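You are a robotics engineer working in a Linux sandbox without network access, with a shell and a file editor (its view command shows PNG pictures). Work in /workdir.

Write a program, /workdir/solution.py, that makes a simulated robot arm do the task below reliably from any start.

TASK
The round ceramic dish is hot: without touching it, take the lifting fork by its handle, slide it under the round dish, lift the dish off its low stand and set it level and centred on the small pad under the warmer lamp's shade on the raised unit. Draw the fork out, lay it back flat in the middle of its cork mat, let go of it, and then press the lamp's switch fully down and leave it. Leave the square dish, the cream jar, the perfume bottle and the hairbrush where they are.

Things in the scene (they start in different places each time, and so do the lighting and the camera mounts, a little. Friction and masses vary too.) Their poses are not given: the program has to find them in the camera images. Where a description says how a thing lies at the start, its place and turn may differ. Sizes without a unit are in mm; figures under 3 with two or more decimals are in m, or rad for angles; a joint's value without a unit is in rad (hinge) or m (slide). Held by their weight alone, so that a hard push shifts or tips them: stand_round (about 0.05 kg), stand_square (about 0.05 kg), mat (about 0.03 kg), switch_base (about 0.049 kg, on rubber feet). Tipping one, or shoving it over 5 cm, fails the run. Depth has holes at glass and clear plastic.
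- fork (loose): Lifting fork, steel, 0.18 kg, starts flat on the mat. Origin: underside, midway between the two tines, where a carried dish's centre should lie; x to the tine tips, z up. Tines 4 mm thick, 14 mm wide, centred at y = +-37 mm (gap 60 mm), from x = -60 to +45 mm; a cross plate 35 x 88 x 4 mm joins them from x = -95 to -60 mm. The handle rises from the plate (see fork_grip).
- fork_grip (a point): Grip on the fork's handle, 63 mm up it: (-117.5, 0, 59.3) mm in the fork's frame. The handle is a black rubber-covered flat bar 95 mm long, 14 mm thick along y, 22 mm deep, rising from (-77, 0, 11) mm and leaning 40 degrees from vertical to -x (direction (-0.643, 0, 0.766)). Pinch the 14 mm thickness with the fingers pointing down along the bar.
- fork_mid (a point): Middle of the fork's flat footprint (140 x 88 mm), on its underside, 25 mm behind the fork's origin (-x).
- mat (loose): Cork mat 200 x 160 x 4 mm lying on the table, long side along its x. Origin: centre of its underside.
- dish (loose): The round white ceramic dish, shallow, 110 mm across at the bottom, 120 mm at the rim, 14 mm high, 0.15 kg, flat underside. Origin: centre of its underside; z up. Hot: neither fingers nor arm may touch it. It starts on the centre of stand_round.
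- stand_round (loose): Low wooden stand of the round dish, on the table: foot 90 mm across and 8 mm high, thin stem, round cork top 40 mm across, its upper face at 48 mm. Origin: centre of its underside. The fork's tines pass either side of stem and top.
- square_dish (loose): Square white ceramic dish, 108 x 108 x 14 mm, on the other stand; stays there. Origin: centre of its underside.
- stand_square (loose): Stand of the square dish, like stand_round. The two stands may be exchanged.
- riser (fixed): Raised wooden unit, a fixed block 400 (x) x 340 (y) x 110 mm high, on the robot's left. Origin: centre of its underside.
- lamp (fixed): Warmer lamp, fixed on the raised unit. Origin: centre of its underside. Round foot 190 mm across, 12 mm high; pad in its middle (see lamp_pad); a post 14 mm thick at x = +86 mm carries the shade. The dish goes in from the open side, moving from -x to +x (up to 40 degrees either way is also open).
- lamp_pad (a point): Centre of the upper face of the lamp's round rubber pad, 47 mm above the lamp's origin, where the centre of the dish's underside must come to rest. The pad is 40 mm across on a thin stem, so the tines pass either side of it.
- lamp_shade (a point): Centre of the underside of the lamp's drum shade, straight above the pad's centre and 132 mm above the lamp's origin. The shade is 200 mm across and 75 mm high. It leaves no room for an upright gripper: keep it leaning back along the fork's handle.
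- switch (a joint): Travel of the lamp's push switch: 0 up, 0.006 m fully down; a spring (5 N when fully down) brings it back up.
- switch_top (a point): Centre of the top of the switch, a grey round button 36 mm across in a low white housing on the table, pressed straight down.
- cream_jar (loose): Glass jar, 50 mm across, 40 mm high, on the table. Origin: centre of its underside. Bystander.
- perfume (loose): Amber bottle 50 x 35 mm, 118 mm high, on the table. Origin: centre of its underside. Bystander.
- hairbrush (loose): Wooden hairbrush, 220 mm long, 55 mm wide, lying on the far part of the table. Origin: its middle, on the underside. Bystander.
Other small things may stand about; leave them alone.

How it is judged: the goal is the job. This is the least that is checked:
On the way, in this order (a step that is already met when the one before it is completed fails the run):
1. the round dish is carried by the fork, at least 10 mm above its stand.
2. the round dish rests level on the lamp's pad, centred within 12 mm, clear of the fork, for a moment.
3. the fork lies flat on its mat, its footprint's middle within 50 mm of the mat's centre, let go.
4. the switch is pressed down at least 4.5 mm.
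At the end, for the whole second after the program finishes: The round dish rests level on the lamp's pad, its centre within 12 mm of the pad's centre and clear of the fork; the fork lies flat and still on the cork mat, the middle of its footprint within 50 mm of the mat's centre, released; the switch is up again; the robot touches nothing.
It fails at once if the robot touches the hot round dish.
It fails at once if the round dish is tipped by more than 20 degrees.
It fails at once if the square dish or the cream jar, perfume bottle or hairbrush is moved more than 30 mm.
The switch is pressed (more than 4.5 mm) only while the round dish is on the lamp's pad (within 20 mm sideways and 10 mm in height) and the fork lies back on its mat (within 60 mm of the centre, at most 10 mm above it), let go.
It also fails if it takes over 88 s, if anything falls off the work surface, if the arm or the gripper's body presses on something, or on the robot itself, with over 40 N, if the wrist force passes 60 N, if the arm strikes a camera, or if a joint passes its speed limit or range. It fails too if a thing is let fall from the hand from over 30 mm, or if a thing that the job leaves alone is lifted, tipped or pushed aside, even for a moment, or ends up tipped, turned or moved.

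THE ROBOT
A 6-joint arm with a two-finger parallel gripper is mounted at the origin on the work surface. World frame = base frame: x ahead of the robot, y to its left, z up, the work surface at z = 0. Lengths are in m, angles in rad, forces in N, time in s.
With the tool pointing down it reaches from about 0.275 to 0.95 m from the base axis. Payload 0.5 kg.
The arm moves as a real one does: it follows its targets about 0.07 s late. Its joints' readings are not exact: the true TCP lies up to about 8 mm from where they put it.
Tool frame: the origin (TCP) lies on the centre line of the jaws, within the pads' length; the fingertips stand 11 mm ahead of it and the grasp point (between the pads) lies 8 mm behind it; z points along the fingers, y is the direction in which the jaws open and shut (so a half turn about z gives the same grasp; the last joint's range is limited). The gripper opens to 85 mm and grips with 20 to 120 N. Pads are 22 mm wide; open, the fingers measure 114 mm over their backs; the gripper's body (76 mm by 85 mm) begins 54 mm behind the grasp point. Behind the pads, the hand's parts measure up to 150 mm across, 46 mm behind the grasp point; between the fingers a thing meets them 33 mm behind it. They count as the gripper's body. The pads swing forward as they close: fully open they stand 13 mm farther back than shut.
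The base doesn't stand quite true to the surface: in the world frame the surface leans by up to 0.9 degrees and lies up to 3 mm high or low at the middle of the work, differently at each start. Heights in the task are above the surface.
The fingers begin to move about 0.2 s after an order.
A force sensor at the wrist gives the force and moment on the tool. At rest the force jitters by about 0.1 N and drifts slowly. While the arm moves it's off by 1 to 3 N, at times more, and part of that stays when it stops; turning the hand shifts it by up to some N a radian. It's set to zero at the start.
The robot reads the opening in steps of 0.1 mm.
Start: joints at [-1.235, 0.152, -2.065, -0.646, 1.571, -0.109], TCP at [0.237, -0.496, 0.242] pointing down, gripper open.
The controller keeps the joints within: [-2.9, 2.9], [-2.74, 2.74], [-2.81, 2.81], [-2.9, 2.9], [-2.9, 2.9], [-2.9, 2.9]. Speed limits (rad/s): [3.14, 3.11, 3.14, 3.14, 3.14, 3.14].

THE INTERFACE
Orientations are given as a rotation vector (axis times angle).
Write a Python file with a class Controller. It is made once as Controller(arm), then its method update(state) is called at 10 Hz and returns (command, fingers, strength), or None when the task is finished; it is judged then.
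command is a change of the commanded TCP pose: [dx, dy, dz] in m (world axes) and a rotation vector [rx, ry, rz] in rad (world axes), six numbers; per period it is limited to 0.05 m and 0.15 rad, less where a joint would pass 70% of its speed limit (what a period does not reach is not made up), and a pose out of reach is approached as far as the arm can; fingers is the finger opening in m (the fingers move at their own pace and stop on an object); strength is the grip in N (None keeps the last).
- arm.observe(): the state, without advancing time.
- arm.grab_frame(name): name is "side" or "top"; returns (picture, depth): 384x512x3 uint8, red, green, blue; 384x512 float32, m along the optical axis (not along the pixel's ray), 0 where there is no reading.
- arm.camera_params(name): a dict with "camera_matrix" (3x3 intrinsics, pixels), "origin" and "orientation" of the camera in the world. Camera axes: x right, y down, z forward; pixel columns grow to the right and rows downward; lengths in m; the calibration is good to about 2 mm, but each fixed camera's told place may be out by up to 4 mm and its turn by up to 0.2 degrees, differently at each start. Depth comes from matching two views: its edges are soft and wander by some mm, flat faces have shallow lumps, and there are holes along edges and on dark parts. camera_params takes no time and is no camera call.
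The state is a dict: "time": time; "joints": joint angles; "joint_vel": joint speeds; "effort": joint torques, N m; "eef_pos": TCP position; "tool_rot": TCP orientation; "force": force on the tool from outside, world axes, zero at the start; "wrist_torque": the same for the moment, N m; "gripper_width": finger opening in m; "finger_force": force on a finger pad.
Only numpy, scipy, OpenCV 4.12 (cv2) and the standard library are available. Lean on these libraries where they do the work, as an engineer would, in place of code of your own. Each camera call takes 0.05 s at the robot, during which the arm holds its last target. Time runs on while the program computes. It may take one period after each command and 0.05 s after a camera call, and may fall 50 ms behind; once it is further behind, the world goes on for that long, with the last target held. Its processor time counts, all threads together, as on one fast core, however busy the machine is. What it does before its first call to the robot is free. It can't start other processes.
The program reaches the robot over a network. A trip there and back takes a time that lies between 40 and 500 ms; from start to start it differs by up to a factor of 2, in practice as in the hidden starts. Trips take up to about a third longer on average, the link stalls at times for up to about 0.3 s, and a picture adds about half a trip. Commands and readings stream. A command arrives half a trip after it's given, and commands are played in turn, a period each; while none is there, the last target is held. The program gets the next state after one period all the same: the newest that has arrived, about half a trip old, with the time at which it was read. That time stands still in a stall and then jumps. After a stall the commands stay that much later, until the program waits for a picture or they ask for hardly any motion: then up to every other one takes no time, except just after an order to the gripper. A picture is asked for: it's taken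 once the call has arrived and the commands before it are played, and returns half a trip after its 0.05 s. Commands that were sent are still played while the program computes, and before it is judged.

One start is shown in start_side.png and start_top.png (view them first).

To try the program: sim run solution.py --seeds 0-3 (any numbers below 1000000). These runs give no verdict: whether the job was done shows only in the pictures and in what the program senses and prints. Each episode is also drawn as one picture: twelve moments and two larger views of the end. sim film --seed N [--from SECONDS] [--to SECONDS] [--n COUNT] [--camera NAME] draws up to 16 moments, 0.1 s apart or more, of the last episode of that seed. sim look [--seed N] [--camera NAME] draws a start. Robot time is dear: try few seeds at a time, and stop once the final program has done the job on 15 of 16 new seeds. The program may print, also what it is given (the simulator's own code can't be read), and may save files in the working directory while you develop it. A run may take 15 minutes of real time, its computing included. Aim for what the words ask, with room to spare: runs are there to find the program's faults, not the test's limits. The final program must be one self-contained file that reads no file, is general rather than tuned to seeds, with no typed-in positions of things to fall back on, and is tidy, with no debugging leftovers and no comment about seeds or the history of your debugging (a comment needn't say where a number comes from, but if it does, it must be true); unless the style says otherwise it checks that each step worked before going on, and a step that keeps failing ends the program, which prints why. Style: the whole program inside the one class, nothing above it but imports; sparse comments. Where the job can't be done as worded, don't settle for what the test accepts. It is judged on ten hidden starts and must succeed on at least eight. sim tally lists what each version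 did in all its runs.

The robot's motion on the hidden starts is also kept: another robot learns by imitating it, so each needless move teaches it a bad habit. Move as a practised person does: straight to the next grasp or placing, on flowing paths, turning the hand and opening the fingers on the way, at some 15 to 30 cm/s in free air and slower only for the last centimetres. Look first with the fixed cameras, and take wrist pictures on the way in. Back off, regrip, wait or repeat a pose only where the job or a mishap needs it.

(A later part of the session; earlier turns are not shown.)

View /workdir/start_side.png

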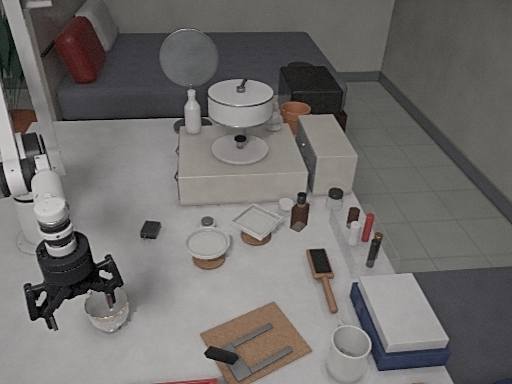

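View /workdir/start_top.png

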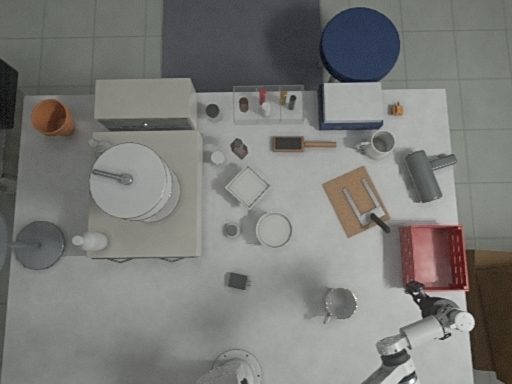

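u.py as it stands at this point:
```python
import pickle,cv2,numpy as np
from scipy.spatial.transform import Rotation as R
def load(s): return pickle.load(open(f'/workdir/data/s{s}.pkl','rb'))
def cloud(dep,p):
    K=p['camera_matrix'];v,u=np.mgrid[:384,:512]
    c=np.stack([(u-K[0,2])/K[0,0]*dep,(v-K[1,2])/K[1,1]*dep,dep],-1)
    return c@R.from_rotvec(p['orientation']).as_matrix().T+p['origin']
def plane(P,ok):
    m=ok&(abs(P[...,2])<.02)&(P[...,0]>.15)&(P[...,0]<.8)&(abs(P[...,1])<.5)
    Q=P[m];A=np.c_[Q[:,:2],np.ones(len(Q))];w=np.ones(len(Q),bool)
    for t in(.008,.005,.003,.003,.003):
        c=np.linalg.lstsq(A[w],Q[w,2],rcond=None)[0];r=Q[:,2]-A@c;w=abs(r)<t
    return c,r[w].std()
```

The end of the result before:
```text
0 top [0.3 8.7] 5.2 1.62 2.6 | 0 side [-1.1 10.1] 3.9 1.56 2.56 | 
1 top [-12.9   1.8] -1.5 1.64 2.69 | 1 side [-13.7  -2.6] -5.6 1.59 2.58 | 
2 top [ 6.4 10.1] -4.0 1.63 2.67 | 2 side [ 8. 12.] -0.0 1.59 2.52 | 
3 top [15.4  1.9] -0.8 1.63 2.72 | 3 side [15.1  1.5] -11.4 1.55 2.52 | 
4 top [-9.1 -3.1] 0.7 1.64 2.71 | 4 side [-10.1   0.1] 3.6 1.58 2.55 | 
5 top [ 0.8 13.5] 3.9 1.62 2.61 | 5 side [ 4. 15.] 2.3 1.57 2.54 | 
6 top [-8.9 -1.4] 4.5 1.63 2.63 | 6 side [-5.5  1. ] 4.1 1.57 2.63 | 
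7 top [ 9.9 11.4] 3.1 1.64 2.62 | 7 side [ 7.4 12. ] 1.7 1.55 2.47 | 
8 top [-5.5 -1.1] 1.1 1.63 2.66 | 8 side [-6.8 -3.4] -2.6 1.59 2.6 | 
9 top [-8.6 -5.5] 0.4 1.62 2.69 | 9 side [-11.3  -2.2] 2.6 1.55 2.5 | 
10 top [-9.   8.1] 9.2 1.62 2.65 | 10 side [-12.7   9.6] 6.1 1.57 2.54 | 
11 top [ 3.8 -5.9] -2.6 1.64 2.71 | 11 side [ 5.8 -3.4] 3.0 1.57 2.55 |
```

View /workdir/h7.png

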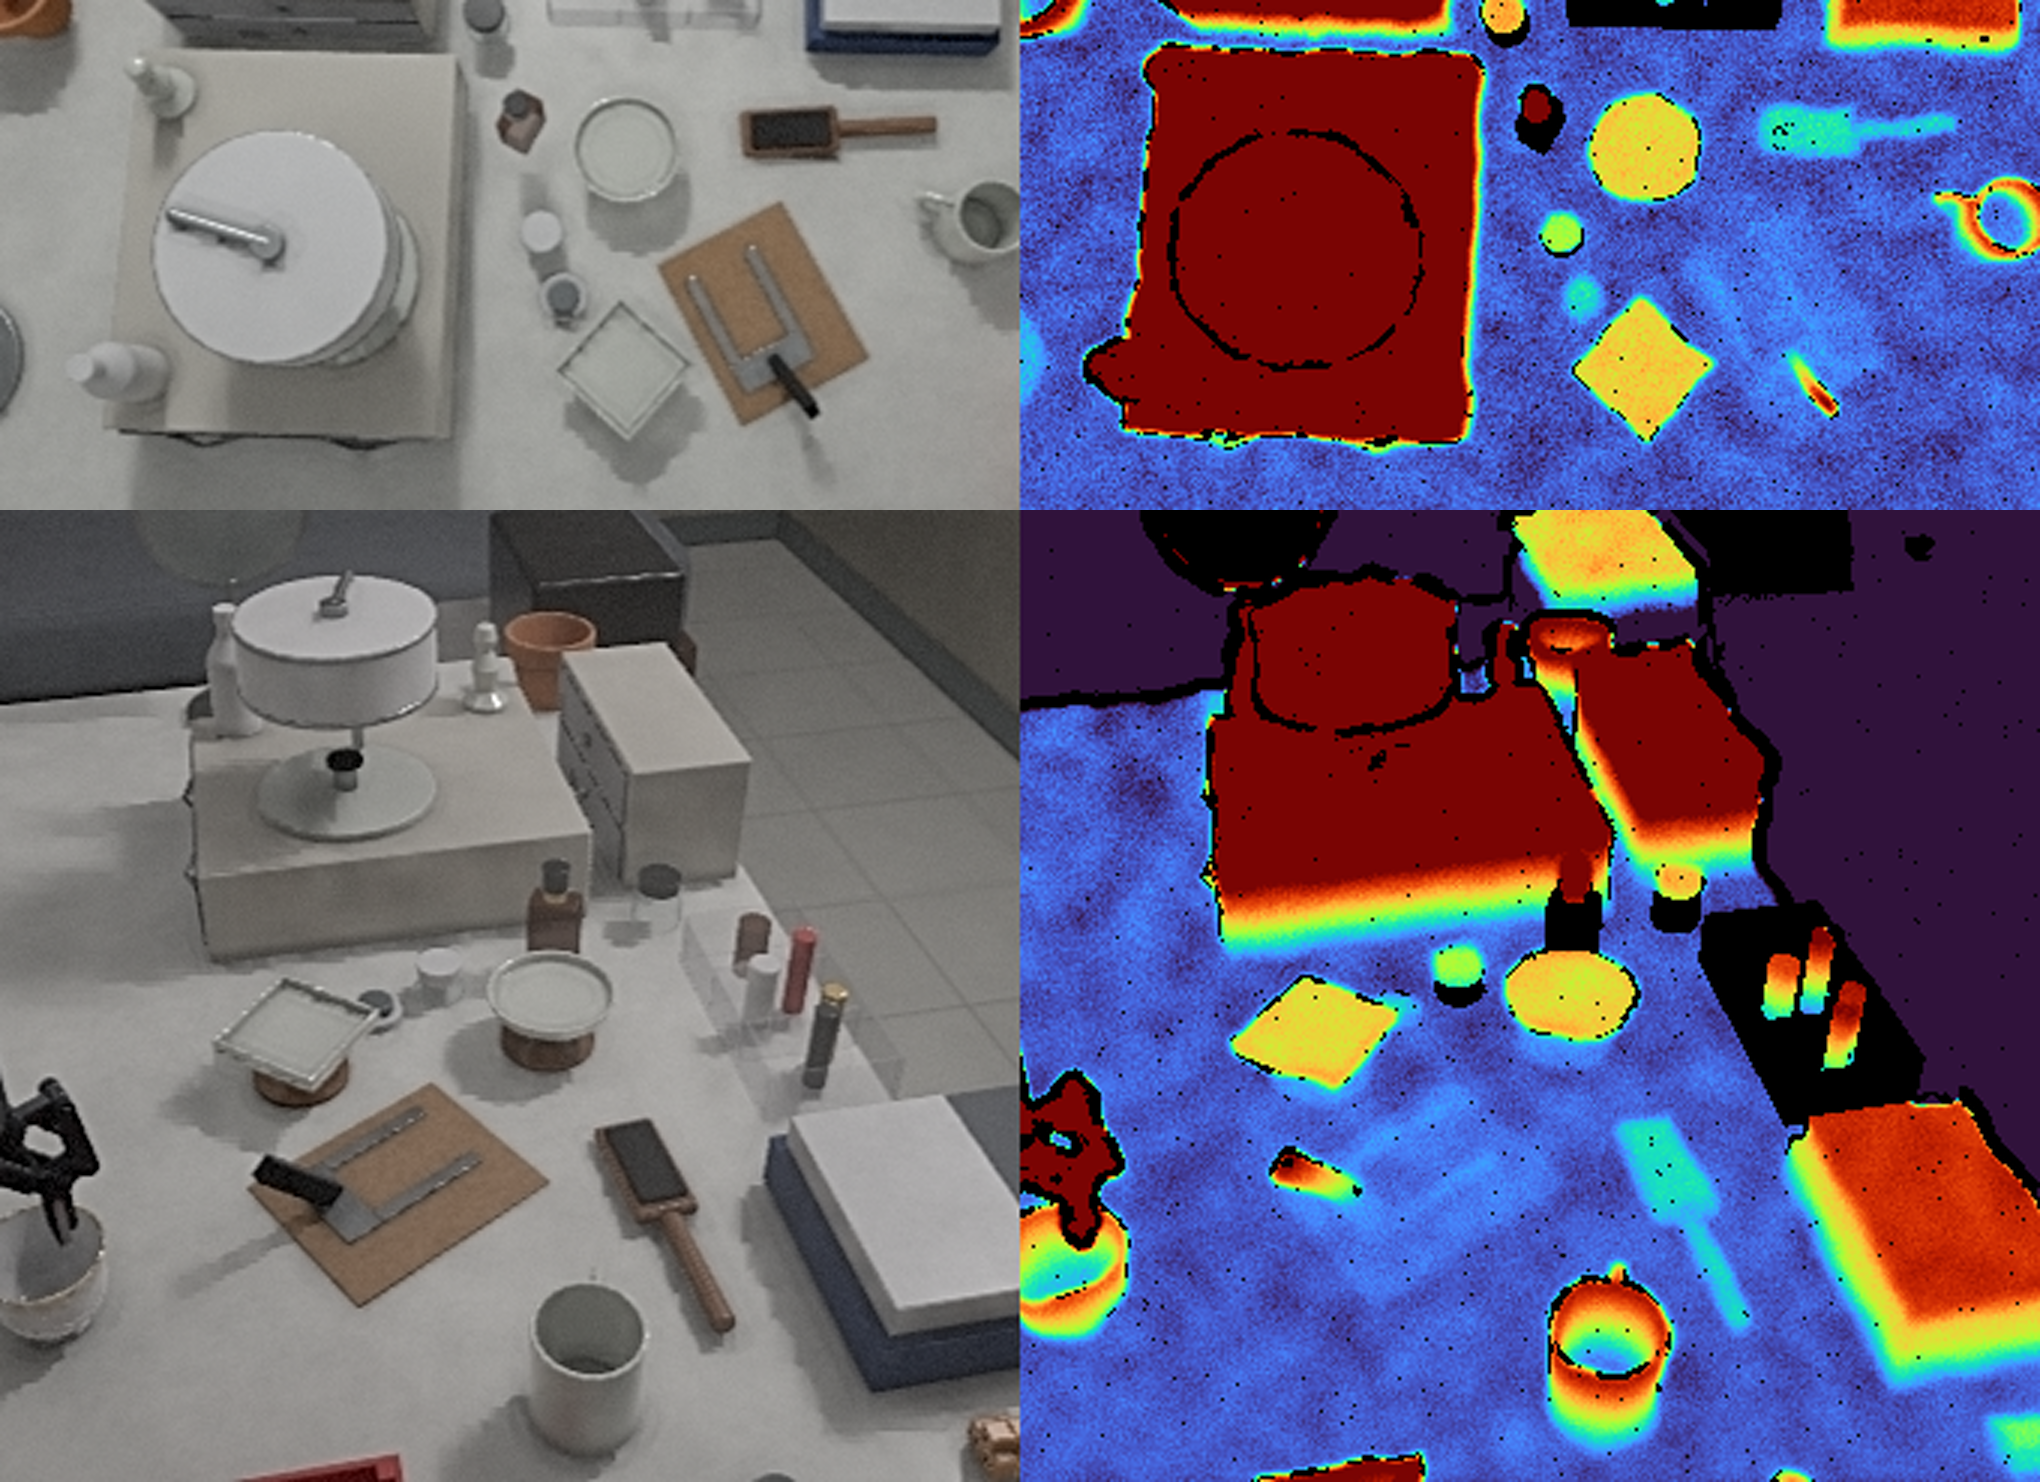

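```bash
cd /workdir; cat > wander.py <<'E'
import numpy as np, pickle
from scipy.spatial.transform import Rotation as R
class Controller:
    def __init__(self, arm):
        self.arm=arm; self.g=self.run(); self.log=[]; self.pics=[]
    def update(self, s):
        self.s=s
        c=next(self.g,None)
        if c is None:
            pickle.dump((self.log,self.pics),open('/workdir/wander.pkl','wb')); return None
        self.log.append((s,self.p.copy(),self.r.as_rotvec()))
        return c
    def run(self):
        self.p=self.s['eef_pos'].copy(); self.r=R.from_rotvec(self.s['tool_rot'])
        for p,yaw,lean,w in [((.5,-.25,.25),30,40,.085),((.45,-.1,.2),90,40,.014),((.65,-.1,.25),-20,40,0),((.42,0,.25),0,0,0)]:
            r=R.from_euler('ZYX',[yaw,-lean,180],degrees=True)
            p0,r0=self.p.copy(),self.r; d=(r*r0.inv()).as_rotvec(); n=22
            for i in range(1,n+1):
                t=i/n; t=t**3*(10-15*t+6*t*t)
                pn=p0+(np.array(p)-p0)*t; rn=R.from_rotvec(d*t)*r0
                c=np.r_[pn-self.p,(rn*self.r.inv()).as_rotvec()]; self.p,self.r=pn,rn
                yield c,w,60
            for i in range(8): yield np.zeros(6),w,60
            self.pics.append((self.s,[(self.arm.grab_frame(n),self.arm.camera_params(n)) for n in('top','side')]))
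E
sim run wander.py --seeds 0; python3 - <<'E'
from u import *
np.set_printoptions(precision=3,suppress=True,linewidth=200)
log,pics=pickle.load(open('wander.pkl','rb'))
for s,p,r in log[::2]: print(round(s['time'],2),s['joints'],(s['eef_pos']-p)*1000,np.degrees((R.from_rotvec(s['tool_rot'])*R.from_rotvec(r).inv()).magnitude()).round(2),s['force'],s['wrist_torque'],round(s['gripper_width'],4))
cv2.imwrite('w.png',np.vstack([np.hstack([p[1][k][0][0] for p in pics]) for k in(0,1)])[...,::-1])
E
```

View /workdir/w.png

```text
seed 0: ran (15.08 s)
  peaks (forces smoothed over 0.04 s; joint_speed as a share of its limit): {'wrist_N': 0.69, 'joint_speed': 0.67}
seed 0 drawn, picture: /workdir/pics/film_13_0.png
1 run
0.0 [-1.235  0.152 -2.066 -0.645  1.571 -0.109] [-0.231 -0.216 -0.007] 0.09 [0. 0. 0.] [-0.    -0.001  0.   ] 0.0854
0.14 [-1.235  0.152 -2.066 -0.645  1.571 -0.109] [-5.385 -5.029 -0.173] 2.06 [0.177 0.12  0.023] [-0.008 -0.004  0.006] 0.0854
0.34 [-1.235  0.152 -2.067 -0.651  1.575 -0.119] [-19.943 -19.973  -0.278] 7.45 [-0.776  0.198  0.624] [-0.04   0.021  0.003] 0.0851
0.53 [-1.223  0.141 -2.087 -0.674  1.596 -0.157] [-39.786 -38.153  -1.19 ] 15.07 [-0.605 -0.119 -1.874] [-0.028  0.049 -0.   ] 0.0851
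0.72 [-1.194  0.118 -2.128 -0.724  1.644 -0.244] [-58.352 -55.528  -1.358] 22.24 [-2.22  -1.431 -0.046] [0.005 0.094 0.013] 0.0851
0.93 [-1.144  0.089 -2.19  -0.806  1.735 -0.396] [-67.378 -63.925  -1.482] 25.7 [-1.577 -0.857 -2.41 ] [-0.01   0.166  0.004] 0.0851
1.13 [-1.082  0.074 -2.245 -0.892  1.845 -0.572] [-70.208 -66.435  -1.419] 26.78 [-0.532  1.123 -0.665] [-0.012  0.268  0.01 ] 0.0851
1.33 [-1.01   0.075 -2.282 -0.971  1.964 -0.759] [-64.015 -60.557   1.694] 24.32 [-4.451  0.262 -1.092] [-0.045  0.334  0.021] 0.0851
1.54 [-0.935  0.102 -2.292 -1.031  2.079 -0.945] [-48.454 -45.947   2.744] 18.36 [-2.726  1.099 -0.626] [-0.13   0.386  0.019] 0.0851
1.73 [-0.874  0.137 -2.29  -1.06   2.16  -1.089] [-33.554 -27.633  -0.397] 12.07 [-0.816  0.432 -1.205] [-0.17   0.422  0.036] 0.0851
1.95 [-0.828  0.167 -2.273 -1.071  2.218 -1.199] [-14.056  -9.583   0.197] 4.65 [-0.366 -1.405 -1.795] [-0.238  0.424  0.035] 0.0851
2.15 [-0.808  0.182 -2.261 -1.072  2.241 -1.247] [-3.292 -0.896  0.791] 0.78 [-2.66  -0.936 -1.815] [-0.266  0.426  0.023] 0.0851
2.33 [-0.804  0.187 -2.256 -1.072  2.246 -1.257] [-0.512 -0.117  0.782] 0.1 [-2.497 -1.525 -1.236] [-0.279  0.456  0.042] 0.0851
2.55 [-0.804  0.188 -2.255 -1.072  2.246 -1.257] [-0.116 -0.438  0.753] 0.11 [-2.551 -1.782 -1.53 ] [-0.276  0.445  0.019] 0.0851
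2.73 [-0.804  0.189 -2.254 -1.072  2.246 -1.257] [-0.    -0.561  0.668] 0.11 [-2.517 -1.587 -1.526] [-0.266  0.442  0.024] 0.0851
2.95 [-0.804  0.189 -2.254 -1.073  2.246 -1.257] [ 0.122 -0.739  0.733] 0.13 [-2.406 -1.782 -1.29 ] [-0.284  0.449  0.021] 0.0851
3.62 [-0.804  0.189 -2.254 -1.073  2.246 -1.257] [ 1.277 -3.427  1.738] 1.22 [-2.392 -1.616 -1.334] [-0.279  0.445  0.029] 0.0851
3.81 [-0.804  0.189 -2.254 -1.069  2.248 -1.267] [  4.186 -11.876   4.29 ] 4.4 [-2.146 -2.077 -1.539] [-0.271  0.426  0.019] 0.0751
4.02 [-0.8    0.185 -2.254 -1.026  2.255 -1.318] [  7.294 -21.499   4.953] 8.31 [-2.827 -1.011 -0.676] [-0.3    0.43   0.021] 0.0447
4.22 [-0.792  0.168 -2.253 -0.943  2.265 -1.423] [ 10.032 -30.276   8.023] 11.89 [-2.026 -3.457 -0.15 ] [-0.341  0.404  0.024] 0.0146
4.42 [-0.776  0.148 -2.246 -0.817  2.27  -1.577] [ 11.917 -36.051  10.108] 14.18 [-4.091 -1.903 -0.906] [-0.399  0.361  0.044] 0.014
4.61 [-0.75   0.132 -2.232 -0.675  2.265 -1.75 ] [ 12.976 -38.064  11.445] 15.13 [-1.76  -2.204 -0.98 ] [-0.437  0.321  0.059] 0.014
4.78 [-0.719  0.124 -2.215 -0.552  2.245 -1.907] [ 12.916 -37.679  11.485] 15.0 [-3.002 -3.978 -1.663] [-0.478  0.243  0.057] 0.014
5.01 [-0.673  0.123 -2.194 -0.425  2.208 -2.079] [  9.393 -26.786   8.324] 10.71 [-0.821 -4.15  -1.211] [-0.52   0.16   0.077] 0.014
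5.21 [-0.635  0.123 -2.179 -0.35   2.175 -2.189] [  6.276 -16.72    6.842] 6.69 [-1.615 -4.787 -2.119] [-0.521  0.099  0.072] 0.014
5.42 [-0.607  0.125 -2.17  -0.307  2.15  -2.259] [ 2.967 -6.652  4.304] 2.66 [-2.282 -2.77  -2.43 ] [-0.537  0.063  0.074] 0.014
5.6 [-0.595  0.129 -2.167 -0.29   2.138 -2.286] [ 0.837 -1.517  1.61 ] 0.54 [-2.172 -3.536 -1.073] [-0.527  0.032  0.075] 0.014
5.81 [-0.593  0.13  -2.166 -0.286  2.135 -2.293] [ 0.247 -0.5    0.834] 0.12 [-1.698 -3.438 -1.28 ] [-0.538  0.025  0.08 ] 0.014
6.0 [-0.593  0.13  -2.166 -0.286  2.135 -2.293] [ 0.187 -0.519  0.749] 0.11 [-1.521 -3.608 -1.063] [-0.537  0.029  0.079] 0.014
6.22 [-0.593  0.13  -2.166 -0.286  2.135 -2.293] [ 0.17  -0.526  0.699] 0.11 [-1.94  -3.706 -1.248] [-0.54   0.019  0.09 ] 0.014
6.4 [-0.593  0.13  -2.166 -0.286  2.135 -2.293] [-0.016 -0.531  0.637] 0.14 [-1.88  -3.735 -1.349] [-0.535  0.027  0.083] 0.014
7.02 [-0.593  0.13  -2.166 -0.286  2.135 -2.293] [-3.935 -0.525 -0.346] 2.24 [-1.866 -3.592 -1.318] [-0.542  0.027  0.082] 0.014
7.23 [-0.593  0.13  -2.166 -0.292  2.138 -2.279] [-14.447  -0.87   -2.622] 8.23 [-2.263 -2.353 -1.842] [-0.545  0.048  0.08 ] 0.0019
7.44 [-0.593  0.13  -2.179 -0.354  2.168 -2.196] [-25.965  -1.36   -5.142] 15.64 [-3.073 -1.966 -1.886] [-0.544  0.089  0.093] 0.0
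7.63 [-0.592  0.131 -2.215 -0.497  2.218 -2.016] [-39.15   -2.015  -7.947] 22.81 [-3.224 -3.347 -1.988] [-0.533  0.17   0.082] 0.0
7.84 [-0.578  0.153 -2.275 -0.795  2.263 -1.677] [-46.101  -2.741  -8.572] 26.59 [-1.995 -2.38  -0.912] [-0.476  0.279  0.059] 0.0
8.04 [-0.537  0.225 -2.317 -1.181  2.242 -1.249] [-48.721  -2.178  -9.518] 28.23 [-3.556 -2.201 -2.077] [-0.376  0.392  0.044] 0.0
8.24 [-0.469  0.318 -2.313 -1.506  2.121 -0.825] [-47.169  -0.524 -12.923] 27.1 [-2.333 -1.242 -0.545] [-0.268  0.475  0.027] 0.0
8.44 [-0.384  0.384 -2.266 -1.688  1.927 -0.461] [-36.679  -0.349 -10.809] 22.02 [-3.656 -2.247 -0.978] [-0.111  0.479  0.016] 0.0
8.64 [-0.306  0.421 -2.208 -1.737  1.733 -0.195] [-22.87    0.25   -6.869] 14.73 [-1.764 -3.399 -1.753] [0.001 0.479 0.013] 0.0
8.84 [-0.255  0.44  -2.16  -1.729  1.598 -0.031] [-9.356  0.541 -1.873] 7.67 [-1.955 -0.185 -1.979] [0.087 0.471 0.006] 0.0
9.04 [-0.233  0.448 -2.136 -1.713  1.535  0.043] [-1.697  0.482  0.152] 3.45 [-1.626 -0.755 -0.636] [ 0.114  0.461 -0.001] 0.0
9.22 [-0.229  0.449 -2.131 -1.707  1.522  0.058] [-0.328 -0.255  0.545] 2.51 [-1.566 -0.754 -1.503] [ 0.111  0.468 -0.018] 0.0
9.44 [-0.229  0.449 -2.13  -1.707  1.521  0.059] [-0.256 -0.45   0.541] 2.45 [-1.572 -0.427 -0.757] [ 0.118  0.471 -0.007] 0.0
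9.62 [-0.229  0.449 -2.13  -1.706  1.521  0.059] [-0.141 -0.507  0.646] 2.44 [-1.213 -0.45  -0.94 ] [ 0.121  0.47  -0.003] 0.0
9.83 [-0.229  0.449 -2.13  -1.706  1.521  0.059] [ 0.098 -0.61   0.672] 2.42 [-1.482 -0.735 -1.062] [ 0.111  0.484 -0.004] 0.0
10.5 [-0.229  0.449 -2.13  -1.706  1.521  0.059] [ 4.607 -2.577  0.634] 2.24 [-1.333 -0.572 -0.876] [ 0.109  0.461 -0.018] 0.0
10.69 [-0.229  0.448 -2.13  -1.698  1.521  0.058] [18.037 -8.527 -1.109] 3.04 [-0.351 -0.921 -0.503] [ 0.121  0.452 -0.007] 0.0
10.89 [-0.229  0.418 -2.152 -1.66   1.529  0.045] [ 32.55  -14.692  -1.048] 5.47 [-0.28  -1.446 -1.272] [ 0.105  0.45  -0.01 ] 0.0
11.1 [-0.226  0.352 -2.194 -1.573  1.543  0.02 ] [ 44.347 -19.787  -0.087] 7.75 [-1.146 -2.248 -1.838] [ 0.084  0.423 -0.012] 0.0
11.3 [-0.222  0.27  -2.238 -1.452  1.559 -0.013] [ 55.261 -24.568  -0.26 ] 9.75 [-2.567 -2.278 -0.209] [ 0.062  0.371 -0.013] 0.0
11.49 [-0.215  0.166 -2.284 -1.288  1.574 -0.054] [ 58.473 -26.007   0.4  ] 10.47 [-2.19   0.144 -4.25 ] [ 0.036  0.331 -0.001] 0.0
11.69 [-0.204  0.056 -2.318 -1.096  1.585 -0.097] [ 52.968 -23.611   0.938] 9.5 [-2.697 -2.96   1.29 ] [0.007 0.263 0.002] 0.0
11.9 [-0.189 -0.041 -2.339 -0.904  1.592 -0.137] [ 39.779 -17.844   1.378] 7.1 [-1.529 -1.769 -0.464] [-0.009  0.187  0.022] 0.0
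12.08 [-0.176 -0.104 -2.348 -0.768  1.595 -0.162] [ 26.747 -12.146   1.558] 4.8 [-1.613 -0.528 -0.917] [-0.013  0.158  0.006] 0.0
12.29 [-0.164 -0.147 -2.352 -0.666  1.596 -0.181] [10.836 -5.193  1.599] 2.52 [-2.537 -0.455 -0.62 ] [-0.027  0.115  0.022] 0.0
12.5 [-0.158 -0.164 -2.353 -0.621  1.597 -0.189] [ 1.745 -1.221  1.148] 2.32 [-2.494 -0.173 -0.068] [-0.035  0.086  0.026] 0.0
12.7 [-0.158 -0.166 -2.354 -0.614  1.598 -0.19 ] [ 0.032 -0.567  0.538] 2.43 [-2.283 -0.977 -0.065] [-0.039  0.079  0.026] 0.0
12.89 [-0.158 -0.166 -2.354 -0.614  1.598 -0.19 ] [-0.041 -0.53   0.459] 2.44 [-2.336 -0.935  0.045] [-0.046  0.072  0.023] 0.0
13.1 [-0.158 -0.166 -2.354 -0.614  1.598 -0.19 ] [-0.074 -0.511  0.421] 2.44 [-2.257 -0.837 -0.172] [-0.042  0.075  0.027] 0.0
```

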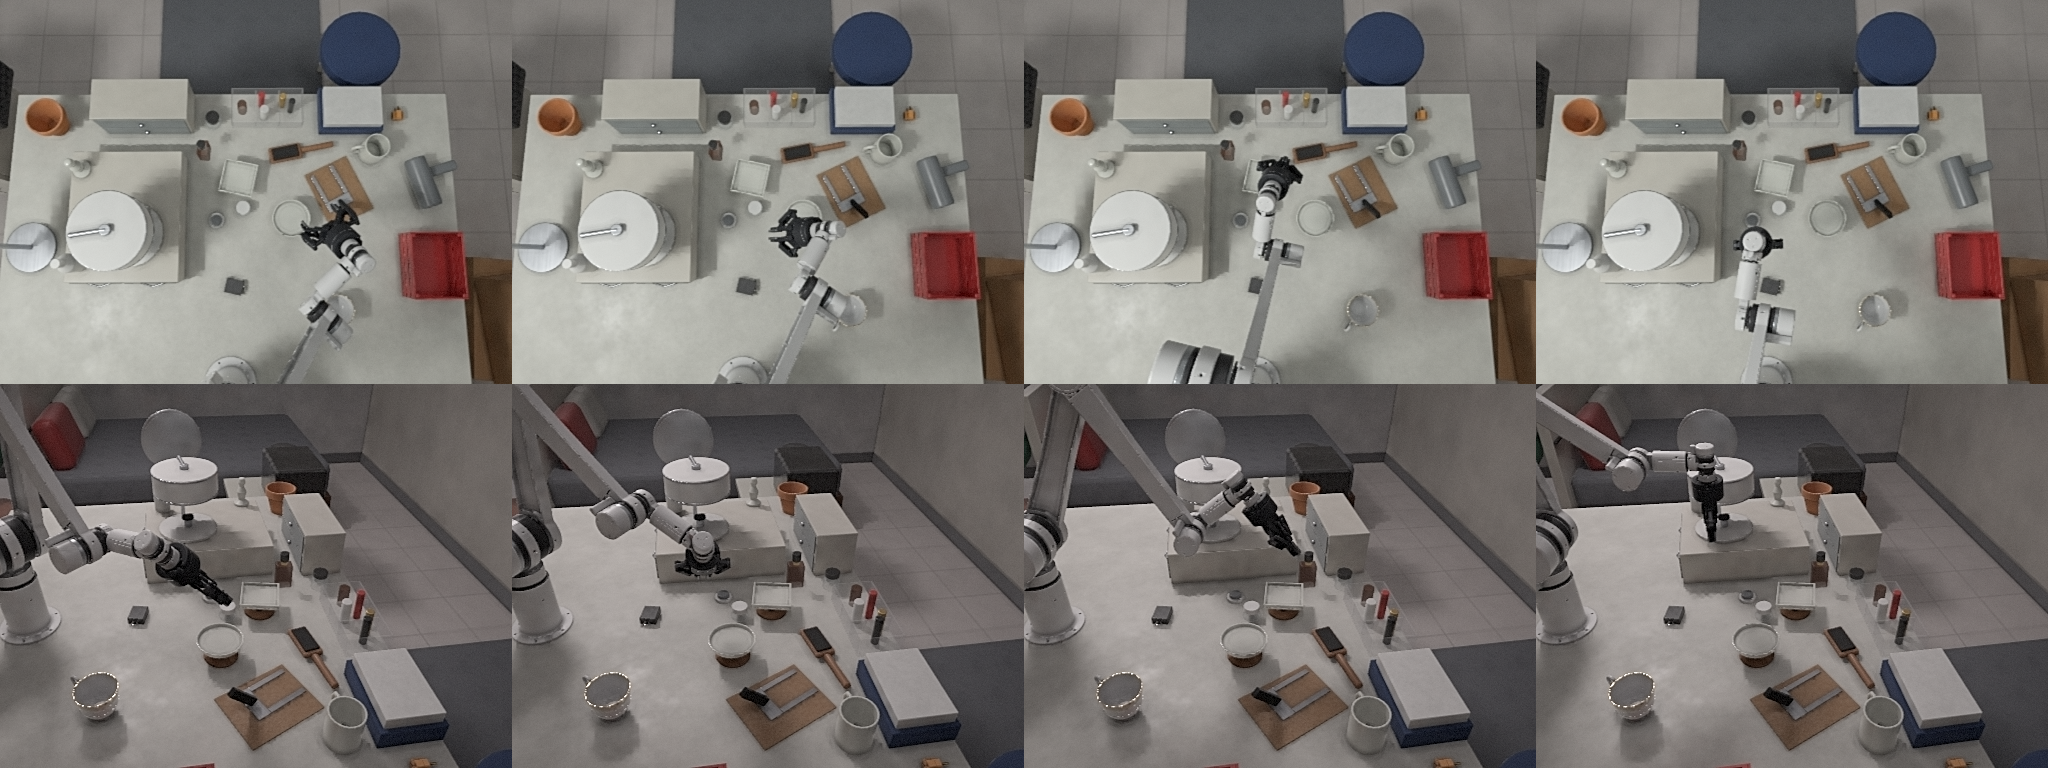

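```bash
cd /workdir; cat > fit.py <<'E'
from u import *
from scipy.optimize import least_squares
np.set_printoptions(precision=4,suppress=True,linewidth=200)
log,pics=pickle.load(open('wander.pkl','rb'))
Q=np.array([s['joints'] for s,_,_ in log]);P=np.array([s['eef_pos'] for s,_,_ in log]);Rr=R.from_rotvec([s['tool_rot'] for s,_,_ in log])
e=lambda a,v:R.from_euler(a,v)
def fk(x,q,sg):
    r1=e('z',q[:,0]);r2=r1*e('y',q[:,1]);r3=r2*e('y',-q[:,2]);r4=r3*e('y',sg[0]*q[:,3]+sg[1]);
    r5=r4*e('x',sg[2]*(q[:,4]-np.pi/2));r6=r5*e('x',np.pi)*e('z',q[:,5])
    p=r1.apply([x[0],x[1],x[2]])+r2.apply([x[3],0,x[4]])+r3.apply([x[5],0,x[6]])+r4.apply([x[7],0,x[8]])+r5.apply([x[9],x[10],-x[11]])
    return p,r6
for sg in[(1,-np.pi/2,1),(1,-np.pi/2,-1)]:
    print(sg,(fk(np.zeros(12),Q,sg)[1]*Rr.inv()).magnitude().max())
    r=least_squares(lambda x:(fk(x,Q,sg)[0]-P).ravel(),np.zeros(12));print(r.x,abs(r.fun).max())
E
python3 fit.py
```

```text
(1, -1.5707963267948966, 1) 1.6613897903560166e-13
[ 0.      0.06    0.2596  0.      0.4367  0.      0.4096 -0.432   0.      0.5856 -0.      0.2023] 8.548717289613705e-15
(1, -1.5707963267948966, -1) 1.3988544767773512
[-0.0097  0.187   0.2494 -0.0066  0.4176 -0.0251  0.3991  0.1739 -0.363  -0.0123 -0.126  -0.1593] 0.017564162184520032
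```

```bash
cd /workdir; cat >> u.py <<'E'
def view(d,n,k=0):
    im,dep=d[n][k];p=d[n+'_p'];P=cloud(dep,p);c,_=plane(P,dep>0)
    nn=np.array([-c[0],-c[1],1]);nn/=np.linalg.norm(nn)
    T=R.align_vectors([nn],[[0,0,1]])[0];o=np.array([0,0,c[2]])
    return dict(im=im,dep=dep,K=p['camera_matrix'],R=(T.inv()*R.from_rotvec(p['orientation'])).as_matrix(),o=T.inv().apply(p['origin']-o),P=(P-o)@T.as_matrix())
def ortho(v,img,c,z,half,res=.001):
    g=np.arange(-half,half+1e-9,res);X,Y=np.meshgrid(c[0]+g,c[1]+g,indexing='ij')
    q=(np.stack([X,Y,X*0+z],-1)-v['o'])@v['R']@v['K'].T
    return cv2.remap(img,(q[...,0]/q[...,2]).astype('f4'),(q[...,1]/q[...,2]).astype('f4'),cv2.INTER_CUBIC)
E
python3 - <<'E'
from u import *
from scipy import ndimage as ni
ims=[]
for s in range(12):
    v=view(load(s),'top')
    ims.append(ortho(v,v['im'],(.55,-.08),.02,.32,.00125)[::-1,::-1])
    h=np.where(v['dep']>0,v['P'][...,2],0)
    m=(h>.28)&(h<.36)&(v['P'][...,1]>.1); print(s,np.percentile(h[m],[25,50,75,95,99]).round(4),v['P'][m].mean(0).round(3))
cv2.imwrite('o.png',np.vstack([np.hstack(ims[i:i+4]) for i in(0,4,8)])[...,::-1])
# arm geometry
log,pics=pickle.load(open('wander.pkl','rb'))
e=lambda a,v:R.from_euler(a,v)
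out=np.zeros((1000,1500,3),'u1')
for s,fr in pics:
    q=s['joints'];r1=e('z',q[0]);r2=r1*e('y',q[1]);r3=r2*e('y',-q[2]);r4=r3*e('y',q[3]-np.pi/2)
    J=r1.apply([0,.06,.2596])+r2.apply([0,0,.4367])+r3.apply([0,0,.4096]);rt=R.from_rotvec(s['tool_rot'])
    for ((im,dep),p),col in zip(fr,[(0,255,0),(255,128,0)]):
        P=cloud(dep,p)[dep>0];P=P[(P[:,2]>.13)]
        for k,L in enumerate([r4.inv().apply(P-J),rt.inv().apply(P-s['eef_pos'])*[1,1,-1]-[0,0,.1],P-[0,0,.2]]):
            L=L[(abs(L)<[.22,.2,.2]).all(1)&((k!=1)|(np.hypot(L[:,0],L[:,1])<.1))]
            for j,(a,b) in enumerate([(0,1),(0,2) if k!=1 else (1,2)]):
                if k==1 and j==0:a,b=0,2
                out[(j*500+250-L[:,b]*1000).astype(int),(k*500+250+L[:,a]*1000).astype(int)]=col
out[::50]|=60;out[:,::50]|=60
cv2.imwrite('g.png',out)
E
```

View /workdir/o.png

View /workdir/g.png

```text
0 [0.3151 0.3167 0.3182 0.3226 0.3289] [0.457 0.288 0.316]
1 [0.3152 0.3171 0.3187 0.3226 0.3288] [0.54  0.297 0.316]
2 [0.3163 0.3181 0.3198 0.3237 0.3303] [0.482 0.262 0.317]
3 [0.3147 0.3164 0.3181 0.3224 0.3285] [0.492 0.301 0.316]
4 [0.3145 0.3163 0.3179 0.3221 0.3281] [0.491 0.276 0.315]
5 [0.3135 0.3152 0.3168 0.3212 0.328 ] [0.464 0.201 0.315]
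6 [0.3152 0.317  0.3187 0.3223 0.3283] [0.521 0.295 0.316]
7 [0.3143 0.316  0.3176 0.3223 0.3276] [0.512 0.207 0.315]
8 [0.315  0.3167 0.3183 0.3219 0.3281] [0.498 0.288 0.316]
9 [0.3141 0.316  0.3178 0.3226 0.3277] [0.553 0.329 0.315]
10 [0.3131 0.3149 0.3167 0.3213 0.3281] [0.523 0.304 0.314]
11 [0.3147 0.3165 0.3182 0.3222 0.3282] [0.422 0.212 0.316]
```

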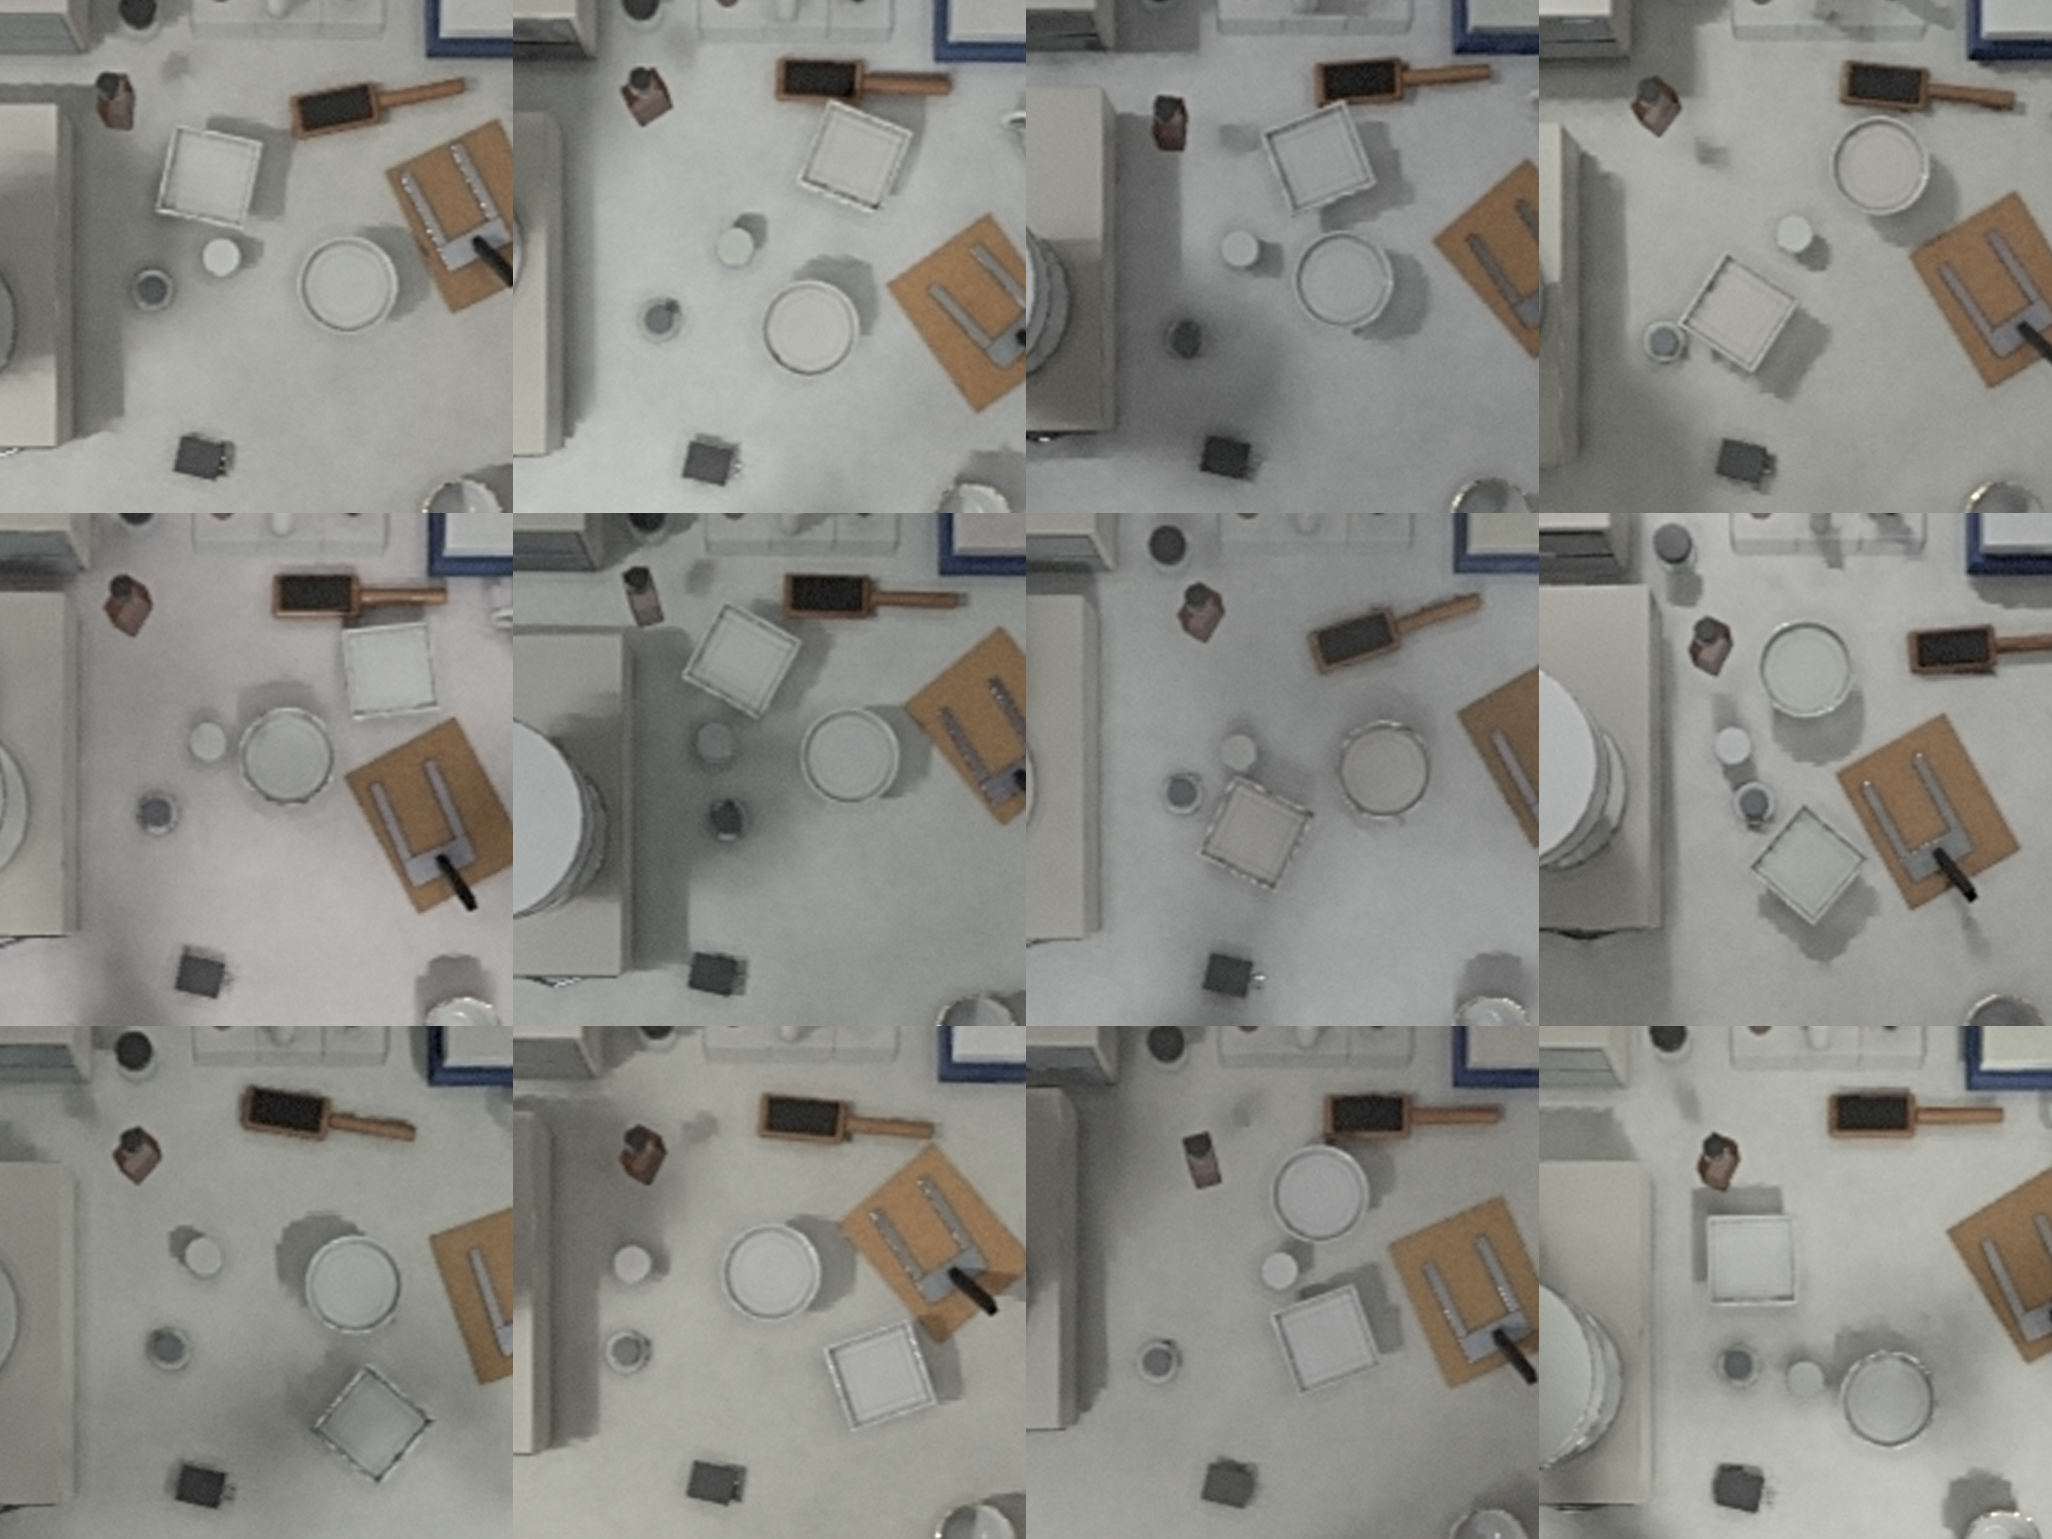

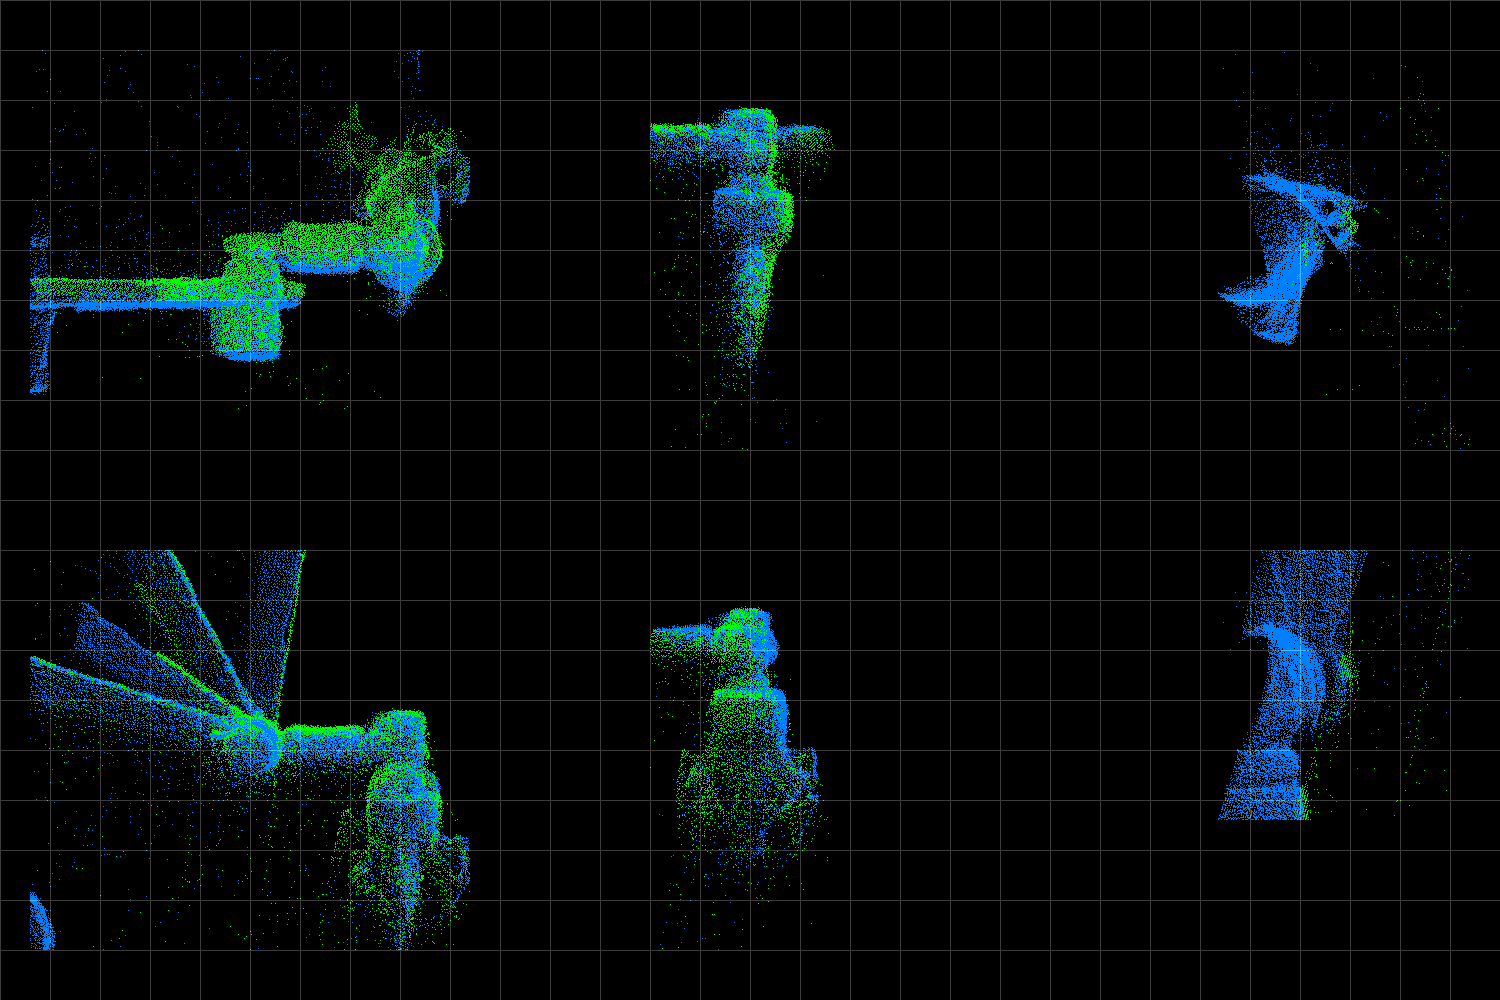

